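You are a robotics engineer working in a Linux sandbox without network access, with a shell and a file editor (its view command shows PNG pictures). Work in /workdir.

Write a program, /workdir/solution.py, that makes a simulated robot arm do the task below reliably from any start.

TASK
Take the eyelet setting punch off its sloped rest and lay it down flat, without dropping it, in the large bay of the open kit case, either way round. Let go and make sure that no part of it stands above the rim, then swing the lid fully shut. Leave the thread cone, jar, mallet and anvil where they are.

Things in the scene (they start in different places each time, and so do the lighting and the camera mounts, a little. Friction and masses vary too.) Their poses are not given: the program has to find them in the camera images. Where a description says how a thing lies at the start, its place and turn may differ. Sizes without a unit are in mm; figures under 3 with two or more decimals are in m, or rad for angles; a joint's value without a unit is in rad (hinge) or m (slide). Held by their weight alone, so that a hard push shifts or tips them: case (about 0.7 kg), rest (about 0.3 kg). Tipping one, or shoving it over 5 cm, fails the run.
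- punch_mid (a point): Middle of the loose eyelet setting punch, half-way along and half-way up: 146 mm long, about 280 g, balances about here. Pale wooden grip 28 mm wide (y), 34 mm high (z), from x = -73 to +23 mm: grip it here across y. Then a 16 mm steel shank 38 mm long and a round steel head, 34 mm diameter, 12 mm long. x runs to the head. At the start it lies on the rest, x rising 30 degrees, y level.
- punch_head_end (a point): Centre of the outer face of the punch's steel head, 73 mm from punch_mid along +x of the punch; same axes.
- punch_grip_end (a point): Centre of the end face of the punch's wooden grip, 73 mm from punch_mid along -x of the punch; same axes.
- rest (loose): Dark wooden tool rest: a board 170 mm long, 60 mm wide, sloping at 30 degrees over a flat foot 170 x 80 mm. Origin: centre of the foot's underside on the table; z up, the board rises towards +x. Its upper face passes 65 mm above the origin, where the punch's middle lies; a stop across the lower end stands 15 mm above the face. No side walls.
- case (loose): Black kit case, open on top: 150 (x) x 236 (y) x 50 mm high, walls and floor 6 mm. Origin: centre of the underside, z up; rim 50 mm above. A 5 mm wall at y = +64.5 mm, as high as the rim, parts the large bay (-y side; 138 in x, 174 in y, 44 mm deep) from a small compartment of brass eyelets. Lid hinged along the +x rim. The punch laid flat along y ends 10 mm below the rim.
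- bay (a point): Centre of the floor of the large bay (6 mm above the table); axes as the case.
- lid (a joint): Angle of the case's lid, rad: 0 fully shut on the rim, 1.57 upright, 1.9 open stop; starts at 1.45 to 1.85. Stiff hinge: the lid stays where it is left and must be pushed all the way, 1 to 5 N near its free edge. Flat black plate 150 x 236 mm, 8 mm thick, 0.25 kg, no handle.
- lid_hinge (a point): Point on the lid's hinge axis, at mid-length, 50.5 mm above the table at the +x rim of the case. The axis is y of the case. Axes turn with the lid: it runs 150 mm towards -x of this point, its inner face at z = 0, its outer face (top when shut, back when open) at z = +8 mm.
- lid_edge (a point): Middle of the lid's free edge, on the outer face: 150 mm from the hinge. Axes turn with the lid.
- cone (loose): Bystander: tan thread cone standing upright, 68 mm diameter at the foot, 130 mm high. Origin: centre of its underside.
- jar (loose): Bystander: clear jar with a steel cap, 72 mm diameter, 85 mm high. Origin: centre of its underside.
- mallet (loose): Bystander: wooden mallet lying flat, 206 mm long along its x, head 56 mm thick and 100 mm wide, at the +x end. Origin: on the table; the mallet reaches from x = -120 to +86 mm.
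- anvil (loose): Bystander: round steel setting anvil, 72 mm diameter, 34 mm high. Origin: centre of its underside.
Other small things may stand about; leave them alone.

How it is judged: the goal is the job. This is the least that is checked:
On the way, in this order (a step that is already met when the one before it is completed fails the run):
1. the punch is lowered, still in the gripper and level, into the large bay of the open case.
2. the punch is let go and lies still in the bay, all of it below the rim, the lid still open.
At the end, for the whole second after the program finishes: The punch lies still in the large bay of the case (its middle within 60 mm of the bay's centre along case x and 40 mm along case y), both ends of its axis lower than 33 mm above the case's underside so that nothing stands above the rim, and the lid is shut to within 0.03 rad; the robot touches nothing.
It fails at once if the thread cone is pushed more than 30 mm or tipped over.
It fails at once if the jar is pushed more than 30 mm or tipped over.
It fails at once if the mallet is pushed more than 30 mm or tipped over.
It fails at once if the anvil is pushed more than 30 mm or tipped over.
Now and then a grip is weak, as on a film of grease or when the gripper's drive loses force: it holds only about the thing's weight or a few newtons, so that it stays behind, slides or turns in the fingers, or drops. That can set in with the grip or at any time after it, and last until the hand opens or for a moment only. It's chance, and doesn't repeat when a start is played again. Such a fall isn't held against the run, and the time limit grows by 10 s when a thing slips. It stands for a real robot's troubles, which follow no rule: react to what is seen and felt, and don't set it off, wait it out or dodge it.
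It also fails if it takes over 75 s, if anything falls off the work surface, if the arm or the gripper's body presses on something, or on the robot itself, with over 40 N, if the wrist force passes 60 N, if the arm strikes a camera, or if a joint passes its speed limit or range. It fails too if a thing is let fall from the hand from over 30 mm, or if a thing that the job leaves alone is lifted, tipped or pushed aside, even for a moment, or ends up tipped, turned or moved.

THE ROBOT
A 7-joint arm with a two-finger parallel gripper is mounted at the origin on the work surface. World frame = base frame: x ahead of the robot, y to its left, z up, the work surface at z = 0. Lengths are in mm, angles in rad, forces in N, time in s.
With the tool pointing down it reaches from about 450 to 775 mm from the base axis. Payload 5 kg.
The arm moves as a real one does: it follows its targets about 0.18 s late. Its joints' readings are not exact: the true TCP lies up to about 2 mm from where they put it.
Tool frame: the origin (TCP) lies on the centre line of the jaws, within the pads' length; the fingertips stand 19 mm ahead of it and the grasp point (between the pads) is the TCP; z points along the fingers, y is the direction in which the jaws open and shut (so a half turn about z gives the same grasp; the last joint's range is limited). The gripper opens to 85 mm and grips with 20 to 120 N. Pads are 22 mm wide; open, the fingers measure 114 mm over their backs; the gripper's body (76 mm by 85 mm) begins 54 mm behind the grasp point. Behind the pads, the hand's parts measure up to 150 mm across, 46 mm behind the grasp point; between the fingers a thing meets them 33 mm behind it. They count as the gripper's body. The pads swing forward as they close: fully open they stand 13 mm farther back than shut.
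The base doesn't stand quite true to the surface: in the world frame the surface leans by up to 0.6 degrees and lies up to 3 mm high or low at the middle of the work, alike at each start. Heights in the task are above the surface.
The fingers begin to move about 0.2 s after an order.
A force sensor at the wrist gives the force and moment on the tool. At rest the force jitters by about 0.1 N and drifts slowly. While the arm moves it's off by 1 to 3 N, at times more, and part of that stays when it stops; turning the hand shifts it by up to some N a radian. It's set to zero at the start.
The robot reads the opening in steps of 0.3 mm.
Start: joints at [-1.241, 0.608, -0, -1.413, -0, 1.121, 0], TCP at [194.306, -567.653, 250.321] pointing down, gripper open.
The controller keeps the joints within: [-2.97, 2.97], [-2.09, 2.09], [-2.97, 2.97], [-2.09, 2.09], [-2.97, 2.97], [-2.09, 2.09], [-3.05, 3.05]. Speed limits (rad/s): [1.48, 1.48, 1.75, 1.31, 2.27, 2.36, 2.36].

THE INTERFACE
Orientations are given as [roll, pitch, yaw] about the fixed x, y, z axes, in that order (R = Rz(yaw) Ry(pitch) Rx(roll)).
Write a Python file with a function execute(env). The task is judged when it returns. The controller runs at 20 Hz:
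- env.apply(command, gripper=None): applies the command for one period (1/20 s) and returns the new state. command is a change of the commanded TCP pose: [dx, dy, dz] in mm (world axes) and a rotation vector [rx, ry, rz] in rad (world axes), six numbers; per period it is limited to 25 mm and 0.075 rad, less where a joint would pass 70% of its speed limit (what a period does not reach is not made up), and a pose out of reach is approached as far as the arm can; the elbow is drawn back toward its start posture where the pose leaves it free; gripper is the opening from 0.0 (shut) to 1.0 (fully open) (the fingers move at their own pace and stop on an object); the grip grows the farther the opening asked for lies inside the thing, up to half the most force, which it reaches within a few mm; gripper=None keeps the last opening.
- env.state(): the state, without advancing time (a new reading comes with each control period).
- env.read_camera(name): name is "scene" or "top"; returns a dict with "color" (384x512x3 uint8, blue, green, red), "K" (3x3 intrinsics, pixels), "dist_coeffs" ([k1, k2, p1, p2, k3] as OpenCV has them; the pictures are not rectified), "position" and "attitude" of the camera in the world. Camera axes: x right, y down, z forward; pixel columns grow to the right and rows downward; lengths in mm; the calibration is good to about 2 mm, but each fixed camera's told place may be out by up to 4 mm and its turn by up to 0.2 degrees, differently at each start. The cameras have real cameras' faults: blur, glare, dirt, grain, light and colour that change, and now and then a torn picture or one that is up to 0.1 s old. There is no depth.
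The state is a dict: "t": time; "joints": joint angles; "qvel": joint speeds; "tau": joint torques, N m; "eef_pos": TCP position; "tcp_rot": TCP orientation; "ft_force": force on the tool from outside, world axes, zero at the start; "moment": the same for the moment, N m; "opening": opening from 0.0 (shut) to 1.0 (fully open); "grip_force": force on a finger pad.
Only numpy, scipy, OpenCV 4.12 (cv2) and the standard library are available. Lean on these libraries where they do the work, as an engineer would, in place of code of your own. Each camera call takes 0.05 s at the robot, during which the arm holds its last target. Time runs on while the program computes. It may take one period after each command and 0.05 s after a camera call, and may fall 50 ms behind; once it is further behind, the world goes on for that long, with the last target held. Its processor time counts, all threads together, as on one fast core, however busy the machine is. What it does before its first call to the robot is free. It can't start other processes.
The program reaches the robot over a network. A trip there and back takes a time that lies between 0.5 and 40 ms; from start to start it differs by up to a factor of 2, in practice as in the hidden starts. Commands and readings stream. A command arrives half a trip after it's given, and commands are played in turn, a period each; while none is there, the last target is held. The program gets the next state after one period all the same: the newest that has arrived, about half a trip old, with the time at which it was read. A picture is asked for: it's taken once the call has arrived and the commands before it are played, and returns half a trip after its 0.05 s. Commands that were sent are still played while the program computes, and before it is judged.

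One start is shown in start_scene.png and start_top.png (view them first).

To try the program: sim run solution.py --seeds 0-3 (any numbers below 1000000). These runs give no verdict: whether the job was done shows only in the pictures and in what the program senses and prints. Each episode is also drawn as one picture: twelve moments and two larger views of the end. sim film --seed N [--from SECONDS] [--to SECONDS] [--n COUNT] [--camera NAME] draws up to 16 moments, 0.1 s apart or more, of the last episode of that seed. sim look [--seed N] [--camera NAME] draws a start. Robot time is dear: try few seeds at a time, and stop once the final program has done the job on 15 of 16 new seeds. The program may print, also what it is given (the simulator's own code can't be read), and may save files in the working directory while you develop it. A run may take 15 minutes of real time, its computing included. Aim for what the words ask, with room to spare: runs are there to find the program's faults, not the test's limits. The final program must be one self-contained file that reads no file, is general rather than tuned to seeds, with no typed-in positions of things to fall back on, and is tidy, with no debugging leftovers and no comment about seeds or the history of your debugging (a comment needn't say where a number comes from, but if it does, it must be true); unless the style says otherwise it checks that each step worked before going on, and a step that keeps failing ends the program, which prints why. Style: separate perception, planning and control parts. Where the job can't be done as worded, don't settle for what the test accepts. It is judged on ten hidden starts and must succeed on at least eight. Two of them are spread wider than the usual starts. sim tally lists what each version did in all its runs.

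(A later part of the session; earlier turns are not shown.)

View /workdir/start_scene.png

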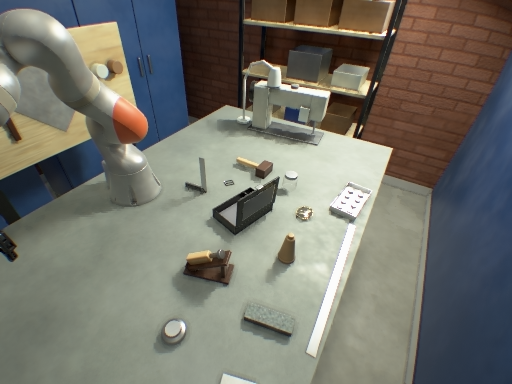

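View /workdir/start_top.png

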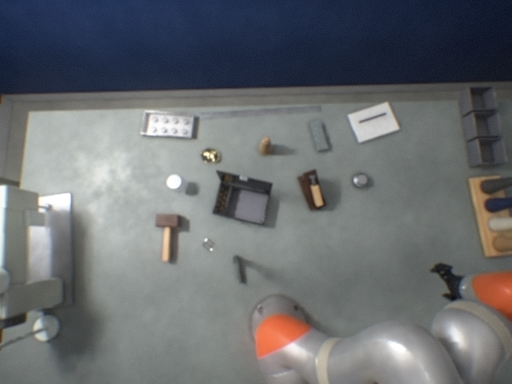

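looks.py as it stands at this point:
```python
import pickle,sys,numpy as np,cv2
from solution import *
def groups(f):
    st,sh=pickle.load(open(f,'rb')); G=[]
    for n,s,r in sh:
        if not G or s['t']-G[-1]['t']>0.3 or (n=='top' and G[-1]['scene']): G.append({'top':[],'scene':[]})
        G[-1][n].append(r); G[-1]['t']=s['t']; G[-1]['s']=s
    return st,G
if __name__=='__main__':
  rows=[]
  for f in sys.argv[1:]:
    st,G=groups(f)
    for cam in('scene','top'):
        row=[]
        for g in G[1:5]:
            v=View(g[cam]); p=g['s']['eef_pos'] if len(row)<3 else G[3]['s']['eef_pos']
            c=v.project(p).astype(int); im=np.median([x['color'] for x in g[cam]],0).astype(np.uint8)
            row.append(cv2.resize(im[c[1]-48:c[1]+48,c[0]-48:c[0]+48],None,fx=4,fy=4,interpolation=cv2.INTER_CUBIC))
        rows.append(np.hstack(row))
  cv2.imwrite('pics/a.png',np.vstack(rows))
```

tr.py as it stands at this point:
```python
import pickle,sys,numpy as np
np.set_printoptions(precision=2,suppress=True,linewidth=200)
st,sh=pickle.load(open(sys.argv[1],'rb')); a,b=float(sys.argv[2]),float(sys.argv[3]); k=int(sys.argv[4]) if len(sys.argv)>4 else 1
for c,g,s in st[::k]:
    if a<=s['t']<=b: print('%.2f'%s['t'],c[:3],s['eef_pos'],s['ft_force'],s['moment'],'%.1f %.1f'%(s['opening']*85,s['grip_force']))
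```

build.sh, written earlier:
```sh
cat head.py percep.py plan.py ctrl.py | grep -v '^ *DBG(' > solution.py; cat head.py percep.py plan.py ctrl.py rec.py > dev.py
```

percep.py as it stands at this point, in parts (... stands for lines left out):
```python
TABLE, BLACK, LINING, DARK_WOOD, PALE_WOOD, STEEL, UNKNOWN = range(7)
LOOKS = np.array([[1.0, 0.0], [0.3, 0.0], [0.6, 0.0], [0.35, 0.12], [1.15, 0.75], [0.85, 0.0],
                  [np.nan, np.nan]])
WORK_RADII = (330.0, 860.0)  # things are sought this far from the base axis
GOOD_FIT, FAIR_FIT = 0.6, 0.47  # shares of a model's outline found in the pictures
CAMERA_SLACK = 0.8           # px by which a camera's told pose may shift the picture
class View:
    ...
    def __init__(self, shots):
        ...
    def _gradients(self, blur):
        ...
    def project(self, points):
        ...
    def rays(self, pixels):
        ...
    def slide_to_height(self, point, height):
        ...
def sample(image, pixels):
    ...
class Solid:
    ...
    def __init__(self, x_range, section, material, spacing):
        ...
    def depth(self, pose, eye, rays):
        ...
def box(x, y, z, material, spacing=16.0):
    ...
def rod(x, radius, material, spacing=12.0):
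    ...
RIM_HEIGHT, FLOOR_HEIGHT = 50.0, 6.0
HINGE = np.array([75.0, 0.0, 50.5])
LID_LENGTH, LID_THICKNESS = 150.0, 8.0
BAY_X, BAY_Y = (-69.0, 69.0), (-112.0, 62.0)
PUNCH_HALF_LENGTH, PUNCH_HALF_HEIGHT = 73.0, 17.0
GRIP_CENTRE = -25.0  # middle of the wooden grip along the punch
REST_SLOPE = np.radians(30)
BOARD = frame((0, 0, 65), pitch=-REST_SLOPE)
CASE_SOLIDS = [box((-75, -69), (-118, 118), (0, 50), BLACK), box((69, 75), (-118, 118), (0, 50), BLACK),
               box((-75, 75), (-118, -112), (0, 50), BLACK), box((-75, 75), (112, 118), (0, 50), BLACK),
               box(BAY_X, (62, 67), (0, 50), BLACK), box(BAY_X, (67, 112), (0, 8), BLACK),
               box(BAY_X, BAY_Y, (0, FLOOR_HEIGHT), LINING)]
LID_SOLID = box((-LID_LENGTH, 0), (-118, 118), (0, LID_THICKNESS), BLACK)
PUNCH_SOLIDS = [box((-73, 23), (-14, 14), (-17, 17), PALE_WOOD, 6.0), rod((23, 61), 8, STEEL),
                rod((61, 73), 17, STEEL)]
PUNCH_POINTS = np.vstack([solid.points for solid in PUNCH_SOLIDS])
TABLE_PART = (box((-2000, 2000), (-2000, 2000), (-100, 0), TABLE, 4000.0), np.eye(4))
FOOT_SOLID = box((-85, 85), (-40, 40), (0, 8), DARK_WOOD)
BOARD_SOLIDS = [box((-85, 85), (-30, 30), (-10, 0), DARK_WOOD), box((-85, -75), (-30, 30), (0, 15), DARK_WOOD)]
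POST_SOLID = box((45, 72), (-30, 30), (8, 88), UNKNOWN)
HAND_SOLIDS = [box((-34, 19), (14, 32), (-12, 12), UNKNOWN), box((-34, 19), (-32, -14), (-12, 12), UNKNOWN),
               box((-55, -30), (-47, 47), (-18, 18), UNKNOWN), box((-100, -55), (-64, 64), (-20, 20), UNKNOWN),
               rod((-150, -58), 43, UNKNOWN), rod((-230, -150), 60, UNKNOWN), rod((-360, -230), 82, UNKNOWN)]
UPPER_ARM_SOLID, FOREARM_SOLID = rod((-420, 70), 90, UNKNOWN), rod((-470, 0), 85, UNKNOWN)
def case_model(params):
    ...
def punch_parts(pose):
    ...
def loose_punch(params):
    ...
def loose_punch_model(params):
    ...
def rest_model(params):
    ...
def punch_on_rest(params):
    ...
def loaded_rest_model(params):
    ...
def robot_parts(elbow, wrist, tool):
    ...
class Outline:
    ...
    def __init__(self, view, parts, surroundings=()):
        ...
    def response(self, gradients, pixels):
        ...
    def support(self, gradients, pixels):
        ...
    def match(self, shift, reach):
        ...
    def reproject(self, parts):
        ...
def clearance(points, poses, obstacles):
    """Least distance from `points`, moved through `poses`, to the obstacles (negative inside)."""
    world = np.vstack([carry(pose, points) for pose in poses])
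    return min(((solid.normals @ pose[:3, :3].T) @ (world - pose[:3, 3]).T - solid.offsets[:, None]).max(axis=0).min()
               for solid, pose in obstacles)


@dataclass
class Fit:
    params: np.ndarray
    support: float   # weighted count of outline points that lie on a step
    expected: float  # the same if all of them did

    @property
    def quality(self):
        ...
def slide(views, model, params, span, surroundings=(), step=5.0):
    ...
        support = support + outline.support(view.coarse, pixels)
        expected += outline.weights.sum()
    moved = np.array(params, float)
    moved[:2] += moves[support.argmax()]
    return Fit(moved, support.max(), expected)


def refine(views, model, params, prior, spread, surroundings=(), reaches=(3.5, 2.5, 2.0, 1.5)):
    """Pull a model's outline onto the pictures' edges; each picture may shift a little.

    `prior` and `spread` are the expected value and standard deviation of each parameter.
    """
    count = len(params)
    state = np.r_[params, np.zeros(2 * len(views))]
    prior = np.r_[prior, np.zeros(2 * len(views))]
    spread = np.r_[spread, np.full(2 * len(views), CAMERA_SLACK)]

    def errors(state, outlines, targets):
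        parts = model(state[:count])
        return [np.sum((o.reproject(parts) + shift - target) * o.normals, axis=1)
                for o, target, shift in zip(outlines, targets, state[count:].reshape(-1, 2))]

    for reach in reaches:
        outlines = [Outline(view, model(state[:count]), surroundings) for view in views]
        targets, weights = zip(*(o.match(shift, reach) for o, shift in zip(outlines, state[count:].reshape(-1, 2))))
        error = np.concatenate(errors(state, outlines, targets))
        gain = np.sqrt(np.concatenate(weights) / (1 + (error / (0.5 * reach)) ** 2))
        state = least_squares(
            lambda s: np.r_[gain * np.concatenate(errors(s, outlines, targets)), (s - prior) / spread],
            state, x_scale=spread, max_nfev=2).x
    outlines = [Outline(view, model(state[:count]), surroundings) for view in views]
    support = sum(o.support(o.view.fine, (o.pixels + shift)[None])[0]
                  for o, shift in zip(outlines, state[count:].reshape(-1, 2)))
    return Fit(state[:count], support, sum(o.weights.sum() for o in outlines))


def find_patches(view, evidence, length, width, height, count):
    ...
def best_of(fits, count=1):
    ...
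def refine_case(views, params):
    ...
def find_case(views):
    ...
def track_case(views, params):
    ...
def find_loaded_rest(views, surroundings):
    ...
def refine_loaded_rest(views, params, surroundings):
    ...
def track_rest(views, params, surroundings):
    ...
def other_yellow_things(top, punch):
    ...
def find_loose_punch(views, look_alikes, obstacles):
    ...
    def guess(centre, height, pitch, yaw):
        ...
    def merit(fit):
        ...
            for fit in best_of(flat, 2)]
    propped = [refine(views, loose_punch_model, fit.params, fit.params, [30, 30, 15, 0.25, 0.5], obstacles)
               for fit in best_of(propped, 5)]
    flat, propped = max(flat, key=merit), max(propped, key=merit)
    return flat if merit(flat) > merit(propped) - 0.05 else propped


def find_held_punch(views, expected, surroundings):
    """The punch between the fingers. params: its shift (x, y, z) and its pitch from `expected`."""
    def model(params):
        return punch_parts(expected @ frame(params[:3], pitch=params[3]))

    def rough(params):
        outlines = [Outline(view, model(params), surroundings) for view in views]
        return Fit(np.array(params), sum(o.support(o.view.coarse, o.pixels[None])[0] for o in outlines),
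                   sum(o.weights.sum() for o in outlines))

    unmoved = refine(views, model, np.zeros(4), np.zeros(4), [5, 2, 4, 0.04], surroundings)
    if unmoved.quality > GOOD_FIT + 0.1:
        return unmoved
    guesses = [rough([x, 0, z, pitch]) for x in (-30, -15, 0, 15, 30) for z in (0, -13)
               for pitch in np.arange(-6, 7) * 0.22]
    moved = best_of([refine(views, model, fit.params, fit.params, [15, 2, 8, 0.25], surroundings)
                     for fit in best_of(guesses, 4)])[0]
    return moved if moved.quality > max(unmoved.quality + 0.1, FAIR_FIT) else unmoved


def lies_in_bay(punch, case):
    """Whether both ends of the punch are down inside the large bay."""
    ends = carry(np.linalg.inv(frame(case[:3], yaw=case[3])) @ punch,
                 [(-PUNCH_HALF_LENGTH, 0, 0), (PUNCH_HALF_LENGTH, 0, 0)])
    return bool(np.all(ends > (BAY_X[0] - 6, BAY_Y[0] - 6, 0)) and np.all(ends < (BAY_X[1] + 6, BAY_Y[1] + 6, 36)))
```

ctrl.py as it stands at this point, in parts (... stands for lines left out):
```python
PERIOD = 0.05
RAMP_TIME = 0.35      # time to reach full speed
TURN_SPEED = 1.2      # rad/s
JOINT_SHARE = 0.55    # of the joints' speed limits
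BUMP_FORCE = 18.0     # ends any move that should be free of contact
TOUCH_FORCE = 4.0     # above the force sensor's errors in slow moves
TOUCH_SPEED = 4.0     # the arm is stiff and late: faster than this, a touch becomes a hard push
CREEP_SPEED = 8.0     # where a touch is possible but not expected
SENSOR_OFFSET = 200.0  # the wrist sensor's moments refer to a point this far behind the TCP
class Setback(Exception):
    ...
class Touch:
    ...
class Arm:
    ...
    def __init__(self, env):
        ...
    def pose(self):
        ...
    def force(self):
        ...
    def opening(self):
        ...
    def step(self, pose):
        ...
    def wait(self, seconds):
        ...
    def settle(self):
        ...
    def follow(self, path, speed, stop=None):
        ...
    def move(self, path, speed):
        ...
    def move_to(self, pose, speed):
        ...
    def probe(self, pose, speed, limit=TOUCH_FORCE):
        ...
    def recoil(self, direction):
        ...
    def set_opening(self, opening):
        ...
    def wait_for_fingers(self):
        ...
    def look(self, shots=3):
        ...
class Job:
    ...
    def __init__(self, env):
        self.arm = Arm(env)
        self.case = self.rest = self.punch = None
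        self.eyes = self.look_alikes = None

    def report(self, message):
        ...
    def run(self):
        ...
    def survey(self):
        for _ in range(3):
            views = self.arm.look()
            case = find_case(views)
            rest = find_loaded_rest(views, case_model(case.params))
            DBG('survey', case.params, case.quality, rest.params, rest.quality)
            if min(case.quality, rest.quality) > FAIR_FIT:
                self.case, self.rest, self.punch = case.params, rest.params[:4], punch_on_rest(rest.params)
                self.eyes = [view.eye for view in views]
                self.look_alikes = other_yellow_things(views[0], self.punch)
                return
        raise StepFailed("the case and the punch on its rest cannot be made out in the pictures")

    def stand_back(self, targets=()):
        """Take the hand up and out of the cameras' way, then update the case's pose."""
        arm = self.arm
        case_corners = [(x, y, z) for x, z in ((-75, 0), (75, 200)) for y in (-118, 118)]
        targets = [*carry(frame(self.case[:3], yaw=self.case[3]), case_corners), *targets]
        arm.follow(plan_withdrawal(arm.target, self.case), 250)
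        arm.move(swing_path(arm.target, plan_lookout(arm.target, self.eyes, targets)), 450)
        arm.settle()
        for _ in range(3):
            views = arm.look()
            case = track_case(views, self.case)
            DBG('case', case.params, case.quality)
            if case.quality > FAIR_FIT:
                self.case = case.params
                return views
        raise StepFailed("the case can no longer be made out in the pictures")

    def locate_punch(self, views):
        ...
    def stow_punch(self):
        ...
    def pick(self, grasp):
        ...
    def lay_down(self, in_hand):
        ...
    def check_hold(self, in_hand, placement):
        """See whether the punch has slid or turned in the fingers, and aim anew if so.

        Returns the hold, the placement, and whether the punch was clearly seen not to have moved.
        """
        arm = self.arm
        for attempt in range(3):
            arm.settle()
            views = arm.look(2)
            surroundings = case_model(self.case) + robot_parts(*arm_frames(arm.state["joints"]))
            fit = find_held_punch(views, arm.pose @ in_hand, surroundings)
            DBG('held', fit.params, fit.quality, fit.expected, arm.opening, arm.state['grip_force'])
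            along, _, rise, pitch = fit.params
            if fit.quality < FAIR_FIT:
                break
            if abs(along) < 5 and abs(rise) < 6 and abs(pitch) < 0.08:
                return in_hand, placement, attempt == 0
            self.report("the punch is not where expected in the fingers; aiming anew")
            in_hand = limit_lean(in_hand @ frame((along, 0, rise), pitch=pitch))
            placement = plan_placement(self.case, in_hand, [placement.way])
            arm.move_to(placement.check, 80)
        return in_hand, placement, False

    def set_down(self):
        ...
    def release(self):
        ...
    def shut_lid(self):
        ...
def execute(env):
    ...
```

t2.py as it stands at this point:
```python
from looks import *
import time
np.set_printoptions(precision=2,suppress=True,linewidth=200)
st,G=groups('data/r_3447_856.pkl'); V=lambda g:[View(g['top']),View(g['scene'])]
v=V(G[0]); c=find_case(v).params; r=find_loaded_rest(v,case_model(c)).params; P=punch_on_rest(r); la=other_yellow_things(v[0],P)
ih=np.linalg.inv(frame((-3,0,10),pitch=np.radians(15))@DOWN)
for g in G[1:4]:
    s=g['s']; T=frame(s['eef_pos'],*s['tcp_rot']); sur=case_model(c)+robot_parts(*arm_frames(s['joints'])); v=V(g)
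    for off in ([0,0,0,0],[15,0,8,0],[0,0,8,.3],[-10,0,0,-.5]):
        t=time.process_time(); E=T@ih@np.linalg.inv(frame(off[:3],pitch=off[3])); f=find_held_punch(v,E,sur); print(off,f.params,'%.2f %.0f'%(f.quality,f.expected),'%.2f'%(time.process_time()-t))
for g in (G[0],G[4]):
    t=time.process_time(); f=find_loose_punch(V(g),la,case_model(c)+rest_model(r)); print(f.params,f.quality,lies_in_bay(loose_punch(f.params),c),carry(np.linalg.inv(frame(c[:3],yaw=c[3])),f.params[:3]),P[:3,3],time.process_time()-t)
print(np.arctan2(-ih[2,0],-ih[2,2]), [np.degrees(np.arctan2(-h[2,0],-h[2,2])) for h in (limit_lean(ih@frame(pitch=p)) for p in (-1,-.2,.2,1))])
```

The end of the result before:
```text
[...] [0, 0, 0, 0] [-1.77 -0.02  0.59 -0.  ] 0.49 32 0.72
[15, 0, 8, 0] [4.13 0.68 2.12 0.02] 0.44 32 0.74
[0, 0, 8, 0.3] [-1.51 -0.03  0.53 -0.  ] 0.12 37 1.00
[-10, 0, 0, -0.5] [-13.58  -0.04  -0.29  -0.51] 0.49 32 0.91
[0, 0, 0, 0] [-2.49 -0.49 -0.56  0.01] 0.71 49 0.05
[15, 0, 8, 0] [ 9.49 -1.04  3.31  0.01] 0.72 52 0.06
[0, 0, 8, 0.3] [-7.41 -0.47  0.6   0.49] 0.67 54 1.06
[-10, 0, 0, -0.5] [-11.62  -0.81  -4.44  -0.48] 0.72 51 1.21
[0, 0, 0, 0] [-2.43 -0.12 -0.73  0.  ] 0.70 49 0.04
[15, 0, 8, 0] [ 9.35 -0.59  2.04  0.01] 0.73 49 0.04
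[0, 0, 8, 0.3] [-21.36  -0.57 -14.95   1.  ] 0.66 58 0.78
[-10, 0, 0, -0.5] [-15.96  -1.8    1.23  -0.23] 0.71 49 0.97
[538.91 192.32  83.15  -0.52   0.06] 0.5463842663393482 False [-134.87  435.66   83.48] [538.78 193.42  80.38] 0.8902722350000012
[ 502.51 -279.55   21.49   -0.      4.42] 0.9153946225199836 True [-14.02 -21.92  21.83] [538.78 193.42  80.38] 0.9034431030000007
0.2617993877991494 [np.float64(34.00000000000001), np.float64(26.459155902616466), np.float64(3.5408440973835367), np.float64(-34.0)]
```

```bash
cd /workdir; python3 - <<'E'
s=open('percep.py').read()
s=s.replace('''    expected: float  # the same if all of them did
''','''    expected: float  # the same if all of them did
    shifts: np.ndarray = None  # of each picture against its camera's told pose, px
''')
s=s.replace("surroundings=(), reaches=(3.5, 2.5, 2.0, 1.5)):","surroundings=(), shifts=None):")
s=s.replace('''each parameter.
    """
    count = len(params)
    state = np.r_[params, np.zeros(2 * len(views))]
    prior = np.r_[prior, np.zeros(2 * len(views))]
    spread = np.r_[spread, np.full(2 * len(views), CAMERA_SLACK)]
''','''each parameter.
    `shifts`, found on a thing nearby, holds the pictures to agree with that thing's pose.
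    """
    count = len(params)
    shifts, slack = (np.zeros(2 * len(views)), CAMERA_SLACK) if shifts is None else (shifts, CAMERA_SLACK / 4)
    state, prior, spread = np.r_[params, shifts], np.r_[prior, shifts], np.r_[spread, np.full(len(shifts), slack)]
''')
s=s.replace("for reach in reaches:","for reach in (3.5, 2.5, 2.0, 1.5):")
s=s.replace("return Fit(state[:count], support, sum(o.weights.sum() for o in outlines))","return Fit(state[:count], support, sum(o.weights.sum() for o in outlines), state[count:])")
a=s.index('def find_held_punch'); b=s.index('def lies_in_bay')
s=s[:a]+'''def find_held_punch(views, expected, surroundings, shifts):
    """The punch between the fingers. params: its shift (x, y, z) and its pitch from `expected`."""
    def model(params):
        return punch_parts(expected @ frame(params[:3], pitch=params[3]))

    def rough(params):
        outlines = [Outline(view, model(params), surroundings) for view in views]
        support = sum(o.support(o.view.coarse, (o.pixels + shift)[None])[0]
                      for o, shift in zip(outlines, shifts.reshape(-1, 2)))
        return Fit(np.array(params), support, sum(o.weights.sum() for o in outlines))

    def merit(fit):
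        return fit.quality - 0.002 * np.linalg.norm(fit.params[:3]) - 0.06 * abs(fit.params[3])

    unmoved = refine(views, model, np.zeros(4), np.zeros(4), [8, 4, 5, 0.06], surroundings, shifts)
    if unmoved.quality > GOOD_FIT + 0.1:
        return unmoved
    guesses = [rough([x, 0, z, pitch]) for x in range(-24, 25, 12) for z in (0, -12) for pitch in np.arange(-6, 7) * 0.2]
    moved = max((refine(views, model, fit.params, fit.params * (1, 0, 0.5, 1), [15, 4, 8, 0.25], surroundings, shifts)
                 for fit in sorted(guesses, key=merit)[-6:]), key=merit)
    return moved if merit(moved) > merit(unmoved) + 0.06 else unmoved


'''+s[b:]
open('percep.py','w').write(s)
s=open('ctrl.py').read()
s=s.replace("arm.pose @ in_hand, surroundings)","arm.pose @ in_hand, surroundings, self.shifts)")
s=s.replace("self.eyes = self.look_alikes = None","self.eyes = self.shifts = self.look_alikes = None")
s=s.replace("self.eyes = [view.eye for view in views]","self.eyes, self.shifts = [view.eye for view in views], case.shifts")
s=s.replace("                self.case = case.params\n","                self.case, self.shifts = case.params, case.shifts\n")
open('ctrl.py','w').write(s)
s=open('t2.py').read()
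s=s.replace("c=find_case(v).params","cf=find_case(v); c=cf.params").replace("E,sur)","E,sur,cf.shifts)")
open('t2.py','w').write(s)
E
sh build.sh; OMP_NUM_THREADS=1 python3 t2.py;  sim run dev.py --seeds 0-3
```

```text
[0, 0, 0, 0] [-2.51  0.05  0.79 -0.  ] 0.49 32 1.20
[15, 0, 8, 0] [7.35 2.45 3.59 0.03] 0.46 32 1.22
[0, 0, 8, 0.3] [-3.04  1.02  7.94  0.3 ] 0.49 32 1.23
[-10, 0, 0, -0.5] [-12.96  -0.18  -0.41  -0.5 ] 0.49 32 1.09
[0, 0, 0, 0] [-3.15 -1.94 -2.43  0.01] 0.71 51 0.06
[15, 0, 8, 0] [11.17 -2.3   4.34  0.01] 0.71 51 0.05
[0, 0, 8, 0.3] [-4.23 -2.27  5.72  0.32] 0.71 51 0.92
[-10, 0, 0, -0.5] [-10.49  -2.25  -8.78  -0.35] 0.71 52 0.92
[0, 0, 0, 0] [-3.15 -1.1  -2.01  0.  ] 0.73 50 0.05
[15, 0, 8, 0] [11.14 -1.21  3.7   0.01] 0.70 51 0.05
[0, 0, 8, 0.3] [-6.48 -1.54  3.06  0.4 ] 0.77 52 1.13
[-10, 0, 0, -0.5] [-16.99  -6.21   2.    -0.18] 0.76 46 0.98
[538.91 192.32  83.15  -0.52   0.06] 0.5463842663393482 False [-134.87  435.66   83.48] [538.78 193.42  80.38] 0.9458550379999995
[ 502.51 -279.55   21.49   -0.      4.42] 0.9153946225199836 True [-14.02 -21.92  21.83] [538.78 193.42  80.38] 0.9035654729999987
0.2617993877991494 [np.float64(34.00000000000001), np.float64(26.459155902616466), np.float64(3.5408440973835367), np.float64(-34.0)]
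seed 0: ran (37.99 s, 0.8 s of it while the program computed)
  peaks (forces smoothed over 0.04 s; joint_speed as a share of its limit): {'wrist_N': 18.77, 'joint_speed': 0.55}
  printed:
        survey [ 522.96 -263.46   -0.34   -0.34    1.79] 0.75 [547.21 189.09   0.39   0.08   0.53   5.01  -0.01] 0.60
        grasp 0.98 False 70 15.00
        grip 26.77 58.41 [-3.52 -1.34  8.54]
        place 1.04 -1.57
        held [-3.21 -1.98 -1.78  0.02] 0.82 51.00 26.77 59.02
        touch 4.80 -395.31
        case [ 522.92 -263.22   -0.42   -0.34    1.79] 0.71
        rest [547.58 189.27   0.25   0.08] 0.75 punch [ 497.92 -278.05   21.34   -0.      4.48] 0.89 [-18.74 -22.23  21.77]
     23.2 s  the punch lies in the bay, below the rim
        home [ 0.54 -0.23  2.59]
        case [ 522.89 -263.71    0.18   -0.34    0.01] 0.87
     36.6 s  the lid is shut
    /workdir/data/r_3447_856.pkl
seed 1: ran (35.63 s, 2.25 s of it while the program computed)
  peaks (forces smoothed over 0.04 s; joint_speed as a share of its limit): {'wrist_N': 18.23, 'joint_speed': 0.53}
  printed:
        survey [380.06 210.26  -1.89   0.31   1.57] 0.81 [ 560.46 -143.29   -1.89    0.35    1.27    3.04    0.01] 0.84
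        grasp 0.94 False 70 25.00
        grip 27.04 58.70 [-1.51  0.31  9.16]
        place 1.01 1.57
        held [ 1.95 -0.38  3.2   0.47] 0.89 32.05 27.04 59.27
     10.8 s  the punch is not where expected in the fingers; aiming anew
        held [ 5.27 -2.33 -8.7  -0.13] 0.78 19.60 27.04 59.18
     12.7 s  the punch is not where expected in the fingers; aiming anew
        held [ 4.12 -0.37  1.5   0.01] 0.58 17.50 27.04 59.20
        touch 16.01 498.31
        case [380.43 210.13  -1.47   0.31  -0.2 ] 0.77
        rest [ 560.75 -143.35   -1.73    0.35] 0.92 punch [250.99 728.6   20.2    0.     5.53] 0.28 [ 32.78 533.37  21.67]
        rest [ 560.83 -143.31   -1.74    0.35] 0.92 punch [251.12 728.28  20.18   0.     5.53] 0.29 [ 32.81 533.03  21.65]
        rest [ 560.82 -143.31   -1.74    0.35] 0.92 punch [251.67 727.18  20.18   0.     5.53] 0.29 [ 33.   531.82  21.65]
     34.3 s  giving up: the punch cannot be found in the pictures
    /workdir/data/r_3466_1054.pkl
seed 2: ran (36.98 s, 0.69 s of it while the program computed)
  peaks (forces smoothed over 0.04 s; joint_speed as a share of its limit): {'wrist_N': 18.75, 'joint_speed': 0.52}
  printed:
        survey [ 474.18 -194.83   -0.24   -0.27    1.64] 0.71 [602.48 256.78   0.07   5.84  -0.51   3.32  -0.02] 0.73
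        grasp 0.97 False 70 15.00
        grip 26.77 58.38 [-1.66 -0.08  7.05]
        place 1.04 -1.57
        held [-1.41 -2.12 -1.36  0.01] 0.87 45.45 26.77 58.74
        touch 5.57 -165.69
        case [ 474.11 -194.04   -0.42   -0.28    1.64] 0.69
        rest [603.25 255.42   0.42   5.84] 0.89 punch [ 452.57 -214.89   19.41    0.      4.52] 0.86 [-15.02 -25.95  19.83]
     23.0 s  the punch lies in the bay, below the rim
        home [ 0.51 -0.18  2.11]
        case [ 474.7  -195.65    0.74   -0.29    0.  ] 0.89
     35.6 s  the lid is shut
    /workdir/data/r_3426_777.pkl
seed 3: ran (38.86 s, 1.08 s of it while the program computed)
  peaks (forces smoothed over 0.04 s; joint_speed as a share of its limit): {'wrist_N': 18.38, 'joint_speed': 0.54}
  printed:
        survey [548.21 234.91  -1.49   0.06   1.62] 0.77 [ 514.72 -171.93   -0.2     5.93   -0.92    0.04   -0.  ] 0.79
        grasp 0.97 False 70 20.00
        grip 27.04 58.45 [-1.44  0.61  8.31]
        place 1.04 1.57
        held [4.99 0.43 2.87 0.02] 0.65 23.80 27.04 59.01
        touch -1.76 245.24
        case [548.54 234.95  -1.33   0.06   1.61] 0.75
        rest [ 515.28 -172.78    0.12    5.93] 0.88 punch [530.67 209.25  19.81  -0.     1.62] 0.87 [-19.36 -24.59  21.14]
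     23.8 s  the punch lies in the bay, below the rim
        home [ 0.4   0.02 -0.76]
        case [548.64 235.23  -0.1    0.06  -0.02] 0.77
     37.5 s  the lid is shut
    /workdir/data/r_3718_743.pkl
seed 0 drawn, picture: /workdir/pics/film_20_0.png
seed 1 drawn, picture: /workdir/pics/film_20_1.png
seed 2 drawn, picture: /workdir/pics/film_20_2.png
seed 3 drawn, picture: /workdir/pics/film_20_3.png
4 run
```

View /workdir/pics/film_20_1.png

```bash
cd /workdir; python3 looks.py data/r_3466_1054.pkl data/r_3718_743.pkl; python3 tr.py data/r_3466_1054.pkl 5 32 5
```

View /workdir/pics/a.png

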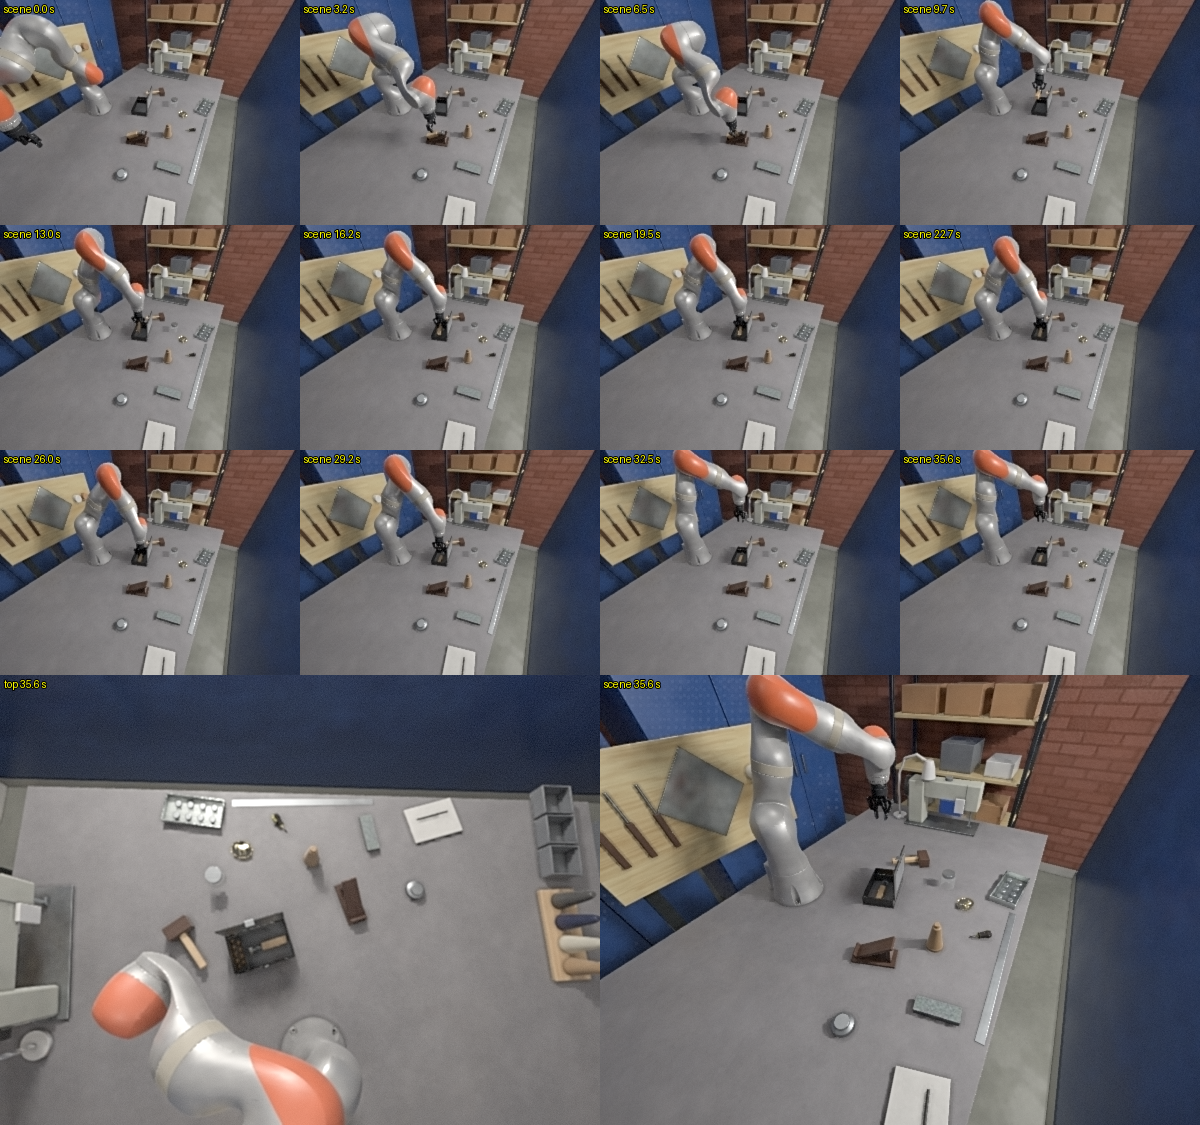

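```text
5.06 [ 0.2   0.07 -2.36] [ 541.7  -146.84  119.46] [-0.53  1.37  0.25] [-0.03  0.09  0.02] 69.9 0.0
5.31 [ 0.2   0.07 -2.36] [ 542.67 -146.51  107.81] [-0.17  1.36  0.3 ] [-0.03  0.09  0.03] 69.9 0.0
5.56 [ 0.12  0.04 -1.47] [ 543.64 -146.19   96.1 ] [1.1  1.12 0.4 ] [-0.03  0.09  0.02] 69.9 0.0
5.81 [0. 0. 0.] [ 544.2  -145.97   88.7 ] [ 0.    0.83 -0.16] [-0.02  0.09  0.01] 69.9 0.0
6.06 [0. 0. 0.] [ 544.32 -145.96   87.58] [-0.05  1.05  0.04] [-0.03  0.09  0.02] 65.3 0.0
6.31 [0. 0. 0.] [ 544.44 -146.08   87.55] [ 2.62 -0.98  1.78] [-0.44 -0.33 -0.02] 28.1 1.1
6.56 [0.   0.   0.27] [ 544.53 -146.12   87.75] [-1.51  0.1   9.04] [-0.3   0.21 -0.04] 27.0 58.7
6.81 [0.   0.   7.04] [ 544.1  -145.91   92.34] [ 0.3   1.74 -5.23] [-0.05  0.16  0.02] 27.0 59.2
7.06 [0.  0.  7.3] [ 544.33 -146.    120.16] [ 0.38  0.75 -3.97] [-0.05  0.15  0.01] 27.0 59.2
7.31 [0.38 0.14 7.28] [ 544.99 -145.82  155.33] [-1.17  0.09 -2.92] [-0.02  0.07  0.02] 27.0 59.2
7.56 [0.35 0.13 6.79] [ 546.94 -145.15  190.74] [-0.21  0.6  -3.74] [ 0.09 -0.23  0.02] 27.0 59.2
7.81 [0.21 0.08 4.03] [ 548.68 -144.83  225.  ] [-0.03  1.87 -1.81] [ 0.19 -0.51  0.02] 27.0 59.2
8.06 [-0.18  2.77  0.  ] [ 549.67 -144.09  246.1 ] [ 0.11  2.32 -2.99] [ 0.25 -0.68  0.04] 27.0 59.2
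8.31 [-2.8  16.33  0.  ] [ 548.26 -123.56  249.49] [-0.15 -0.59 -3.07] [ 0.13 -0.71  0.1 ] 27.0 59.2
8.56 [-5.42 14.55  0.  ] [537.22 -54.   249.87] [ 0.46  2.5  -4.31] [ 0.5  -0.61  0.03] 27.0 59.3
8.81 [-7.47 12.5   0.  ] [512.16  19.14 249.96] [ 1.68  1.05 -3.79] [ 0.67 -0.43  0.02] 27.0 59.3
9.06 [-8.99 10.3   0.  ] [476.01  82.94 250.  ] [ 1.97  1.13 -4.74] [ 0.76 -0.23  0.02] 27.0 59.3
9.31 [-10.06   7.92   0.  ] [431.66 135.41 250.05] [ 0.35  2.34 -4.04] [ 0.8  -0.    0.02] 27.0 59.3
9.56 [  0.     0.   -17.18] [387.63 172.58 240.98] [-2.92  3.98  0.74] [ 0.73  0.35 -0.05] 27.0 59.3
9.81 [ 0.    0.   -6.44] [378.4  179.4  173.77] [ 0.39  0.71 -3.16] [0.79 0.26 0.01] 27.0 59.3
10.06 [0. 0. 0.] [376.45 179.62 133.53] [-0.09  1.88 -4.25] [0.77 0.26 0.01] 27.0 59.3
10.31 [0. 0. 0.] [376.21 179.63 128.57] [-0.39  1.29 -3.76] [0.73 0.25 0.01] 27.0 59.3
10.56 [0. 0. 0.] [376.21 179.63 128.21] [-0.46  1.43 -3.5 ] [0.73 0.25 0.01] 27.0 59.3
11.38 [ 0.16 -0.49 -0.6 ] [376.12 179.56 127.75] [-0.36  2.79 -3.3 ] [0.73 0.24 0.01] 27.0 59.2
11.62 [ 0.13 -0.39 -0.48] [375.73 177.5  124.79] [-0.96  0.79 -3.36] [0.43 0.14 0.01] 27.0 59.2
11.88 [ 0.07 -0.2  -0.25] [376.32 175.51 122.44] [-1.11  1.13 -2.64] [0.12 0.04 0.01] 27.0 59.2
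12.12 [0. 0. 0.] [377.53 174.35 121.72] [-0.12  0.83 -3.49] [-0.06 -0.02  0.01] 27.0 59.2
12.38 [0. 0. 0.] [377.84 174.35 121.74] [-0.8   1.12 -3.15] [-0.06 -0.01  0.02] 27.0 59.2
13.12 [ 0.15 -0.47  1.54] [377.89 174.2  122.02] [-0.52  1.39 -2.96] [-0.06 -0.01  0.01] 27.0 59.2
13.38 [ 0.04 -0.14  0.45] [378.22 172.43 127.41] [-0.58  2.12 -2.99] [0.06 0.03 0.01] 27.0 59.2
13.62 [0. 0. 0.] [378.77 171.43 131.54] [-0.5   1.41 -3.45] [0.14 0.05 0.01] 27.0 59.2
13.88 [0. 0. 0.] [378.87 171.22 132.03] [-0.45  1.53 -3.67] [0.14 0.06 0.  ] 27.0 59.2
14.72 [ 0.23  0.07 -1.01] [378.99 171.23 131.68] [-0.69  1.51 -3.27] [0.15 0.06 0.01] 27.0 59.2
14.97 [ 0.27  0.09 -1.2 ] [379.87 171.53 127.79] [-0.93  1.06 -2.92] [0.14 0.06 0.01] 27.0 59.2
15.22 [ 0.27  0.09 -1.2 ] [381.18 171.94 122.  ] [-1.    1.32 -3.83] [0.15 0.06 0.01] 27.0 59.2
15.47 [ 0.27  0.09 -1.2 ] [382.53 172.38 116.02] [-0.78  0.83 -3.3 ] [0.15 0.07 0.01] 27.0 59.2
15.72 [ 0.27  0.09 -1.2 ] [383.89 172.82 110.02] [-0.83  1.53 -3.58] [0.15 0.07 0.02] 27.0 59.2
15.97 [ 0.27  0.09 -1.2 ] [385.25 173.26 104.02] [-1.    1.08 -2.83] [0.15 0.07 0.02] 27.0 59.2
16.22 [ 0.27  0.09 -1.2 ] [386.61 173.69  98.02] [-1.2   1.15 -3.16] [0.16 0.06 0.01] 27.0 59.2
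16.47 [ 0.04  0.01 -0.19] [387.87 174.1   92.41] [-0.75  1.35 -3.8 ] [0.15 0.06 0.01] 27.0 59.2
16.72 [0. 0. 0.] [388.35 174.24  90.3 ] [-1.01  1.59 -2.94] [0.16 0.06 0.02] 27.0 59.2
16.97 [ 0.    0.   -0.33] [388.4  174.26  89.96] [-1.02  1.16 -2.77] [0.16 0.06 0.01] 27.0 59.2
17.22 [ 0.    0.   -0.39] [388.41 174.26  88.66] [-0.93  1.67 -3.12] [0.16 0.06 0.01] 27.0 59.2
17.47 [ 0.    0.   -0.39] [388.41 174.27  86.76] [-0.43  1.42 -3.2 ] [0.16 0.07 0.01] 27.0 59.2
17.72 [ 0.    0.   -0.39] [388.41 174.26  84.79] [-0.54  1.87 -3.52] [0.15 0.06 0.02] 27.0 59.2
17.97 [ 0.    0.   -0.39] [388.41 174.27  82.82] [-0.58  1.69 -3.24] [0.15 0.06 0.01] 27.0 59.2
18.22 [ 0.    0.   -0.39] [388.41 174.26  80.84] [-0.56  0.94 -2.69] [0.15 0.06 0.01] 27.0 59.2
18.47 [ 0.    0.   -0.39] [388.4  174.26  78.87] [-0.93  1.03 -2.8 ] [0.15 0.06 0.01] 27.0 59.2
18.72 [ 0.    0.   -0.33] [388.4  174.26  76.9 ] [-0.49  0.94 -3.24] [0.15 0.06 0.01] 27.0 59.2
18.97 [ 0.    0.   -0.01] [388.4  174.26  75.4 ] [-0.48  0.84 -3.33] [0.15 0.06 0.01] 27.0 59.2
19.22 [ 0.    0.   -0.38] [388.41 174.26  74.83] [-0.48  0.7  -3.08] [0.15 0.06 0.01] 27.0 59.2
19.47 [ 0.   0.  -0.4] [388.41 174.26  73.29] [-0.59  0.75 -3.24] [0.15 0.06 0.01] 27.0 59.2
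19.72 [ 0.   0.  -0.4] [388.4  174.26  71.34] [-1.23  1.18 -3.1 ] [0.16 0.07 0.01] 27.0 59.2
19.97 [ 0.   0.  -0.4] [388.41 174.26  69.37] [-0.6   1.35 -3.21] [0.15 0.06 0.01] 27.0 59.2
20.22 [ 0.   0.  -0.4] [388.41 174.27  67.38] [-1.02  1.57 -3.18] [0.15 0.06 0.01] 27.0 59.2
20.47 [ 0.   0.  -0.4] [388.4  174.27  65.39] [-0.42  1.11 -3.69] [0.15 0.05 0.01] 27.0 59.2
20.72 [ 0.   0.  -0.4] [388.41 174.26  63.41] [-0.67  0.78 -2.74] [0.16 0.06 0.01] 27.0 59.2
20.97 [ 0.   0.  -0.4] [388.41 174.27  61.42] [-0.61  1.18 -3.17] [0.15 0.06 0.01] 27.0 59.2
21.22 [ 0.   0.  -0.4] [388.41 174.26  59.43] [-0.42  0.99 -3.4 ] [0.15 0.06 0.  ] 27.0 59.2
21.47 [ 0.   0.  -0.4] [388.41 174.26  57.45] [-0.82  1.27 -3.09] [0.16 0.06 0.01] 27.0 59.2
21.72 [ 0.   0.  -0.4] [388.41 174.27  55.46] [-0.81  1.23 -2.89] [0.16 0.05 0.01] 27.0 59.2
21.97 [ 0.   0.  -0.4] [388.43 174.28  53.49] [-1.68  2.1   0.48] [ 0.07  0.13 -0.01] 27.0 59.7
22.22 [0. 0. 0.] [388.46 174.29  53.22] [-0.77  0.66  2.52] [-0.43 -0.01 -0.03] 27.0 59.9
22.47 [ 0.   -0.   -0.07] [388.42 174.29  53.66] [-0.53  1.02 -1.54] [-0.03 -0.01  0.01] 27.0 59.3
22.72 [ 0.  -0.  -0.2] [388.45 174.34  53.37] [-1.09  2.11  1.96] [-0.01  0.05 -0.  ] 27.0 59.6
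22.97 [ 0.  -0.  -0.2] [388.49 174.53  52.63] [-3.49  5.39 14.34] [-0.18  0.42 -0.13] 27.0 61.3
23.22 [ 0.  -0.  -0.2] [388.73 174.52  51.72] [-0.24  3.58 13.31] [-0.52 -0.27  0.04] 27.0 61.0
23.47 [ 0.  -0.  -0.2] [388.76 174.64  50.76] [-0.24  3.66 12.48] [-0.4  -0.37  0.08] 27.0 60.8
23.72 [ 0.  -0.  -0.2] [388.8  174.66  49.78] [ 0.18  3.47 11.19] [-0.35 -0.5   0.13] 27.0 60.7
23.97 [ 0.  -0.  -0.2] [388.77 174.68  48.78] [-0.81  4.66 11.08] [-0.17 -0.23  0.08] 27.0 60.8
24.22 [ 0.  -0.  -0.2] [388.77 174.71  47.81] [-1.39  4.82  9.85] [-0.05 -0.16  0.08] 27.0 60.7
24.47 [ 0.  -0.  -0.2] [388.78 174.72  46.82] [-2.41  6.29 13.62] [-0.04 -0.09  0.05] 27.0 61.1
24.72 [ 0.  -0.  -0.2] [388.77 174.71  45.81] [-2.57  7.76 18.29] [-0.07 -0.01  0.01] 27.0 61.7
24.97 [ 0.  -0.  -0.2] [388.77 174.71  44.81] [-2.1   7.17 16.72] [-0.02 -0.05  0.03] 27.0 61.5
25.22 [ 0.  -0.  -0.2] [388.76 174.69  43.8 ] [-1.76  7.23 15.71] [ 0.03 -0.1   0.04] 27.0 61.3
25.47 [ 0.  -0.  -0.2] [388.77 174.67  42.8 ] [-1.4   6.42 13.85] [ 0.03 -0.19  0.08] 27.0 61.0
25.72 [ 0.  -0.  -0.2] [388.77 174.64  41.8 ] [-0.36  5.59 11.42] [-0.05 -0.3   0.1 ] 27.0 60.8
25.97 [ 0.  -0.  -0.2] [388.73 174.65  40.81] [-0.3   4.76  9.43] [-0.08 -0.29  0.11] 27.0 60.7
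26.22 [ 0.  -0.  -0.2] [388.72 174.65  39.82] [-1.83  5.18 11.46] [-0.13 -0.08  0.04] 27.0 60.9
26.47 [ 0.  -0.  -0.2] [388.72 174.64  38.82] [-2.3   6.67 14.61] [-0.07 -0.03  0.02] 27.0 61.3
26.72 [ 0.  -0.  -0.2] [388.72 174.61  37.81] [-1.82  6.01 12.76] [-0.04 -0.1   0.05] 27.0 61.1
26.97 [ 0.  -0.  -0.2] [388.69 174.65  36.83] [-1.49  4.94 10.09] [-0.19 -0.2   0.05] 27.0 60.9
27.22 [ 0.  -0.  -0.2] [388.69 174.6   35.82] [-1.77  5.39 12.65] [-0.09 -0.06  0.03] 27.0 61.1
27.47 [ 0.  -0.  -0.2] [388.68 174.58  34.82] [-1.76  5.39 10.11] [-0.   -0.06  0.03] 27.0 60.8
27.72 [ 0.  -0.  -0.2] [388.7  174.59  33.85] [-1.51  4.92 10.68] [-0.05 -0.13  0.05] 27.0 61.0
27.97 [ 0.   -0.   -0.07] [388.67 174.57  32.87] [-2.39  6.28 13.73] [-0.19  0.03 -0.01] 27.0 61.4
28.22 [0. 0. 0.] [388.66 174.57  32.38] [-1.86  5.78 12.12] [-0.18 -0.   -0.  ] 27.0 61.2
28.47 [ 0. -0. -0.] [388.47 174.29  32.14] [-0.22  1.22  0.06] [0.1  0.03 0.  ] 39.9 0.0
28.72 [0.   0.   4.67] [388.45 174.27  32.52] [-0.39  1.27 -0.57] [ 0.11  0.03 -0.  ] 39.9 0.0
28.97 [-1.8  -0.58 12.26] [388.55 174.33  55.77] [-0.74  1.07 -1.16] [0.12 0.04 0.01] 39.9 0.0
29.22 [-2.39 -0.77 12.2 ] [383.34 172.79 111.65] [-2.39  2.33 -1.19] [0.11 0.03 0.01] 39.9 0.0
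29.47 [-2.39 -0.77 12.2 ] [372.18 169.19 172.26] [-0.62  2.38 -0.22] [ 0.11  0.03 -0.  ] 39.9 0.0
29.72 [-0.9  -0.29  4.57] [360.6  165.47 231.63] [-0.58  1.7   1.45] [0.09 0.05 0.02] 39.9 0.0
29.97 [-0.46  7.05  0.58] [354.26 163.95 261.2 ] [-0.27  0.86  0.99] [0.05 0.05 0.01] 39.9 0.0
30.22 [-5.2  19.08  1.54] [350.03 198.83 267.67] [ 0.13  0.02 -0.32] [-0.01  0.    0.01] 39.9 0.0
30.47 [-10.25  18.26   1.54] [327.92 284.9  274.92] [ 1.29  0.19 -0.35] [ 0.04 -0.01  0.02] 39.9 0.0
30.72 [-2.12  2.74  0.25] [283.9  370.33 282.04] [-2.82  4.38  0.73] [0.15 0.07 0.01] 39.9 0.0
30.97 [0. 0. 0.] [261.91 400.65 284.69] [-0.37  1.6  -0.42] [0.04 0.03 0.01] 39.9 0.0
31.22 [0. 0. 0.] [259.53 403.66 284.97] [-0.68  1.52  0.25] [0.01 0.01 0.01] 39.9 0.0
31.47 [0. 0. 0.] [259.35 403.88 285.  ] [-0.68  1.08  0.02] [0.01 0.01 0.01] 39.9 0.0
31.72 [0. 0. 0.] [259.34 403.9  285.  ] [-0.76  0.98  0.  ] [0.   0.   0.02] 39.9 0.0
31.97 [0. 0. 0.] [259.34 403.9  285.  ] [-0.73  1.18  0.11] [0.01 0.   0.01] 39.9 0.0
Traceback (most recent call last):
  File "/workdir/looks.py", line 20, in <module>
    cv2.imwrite('pics/a.png',np.vstack(rows))
                             ~~~~~~~~~^^^^^^
ValueError: all the input array dimensions except for the concatenation axis must match exactly, but along dimension 1, the array at index 0 has size 1536 and the array at index 2 has size 1152
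```

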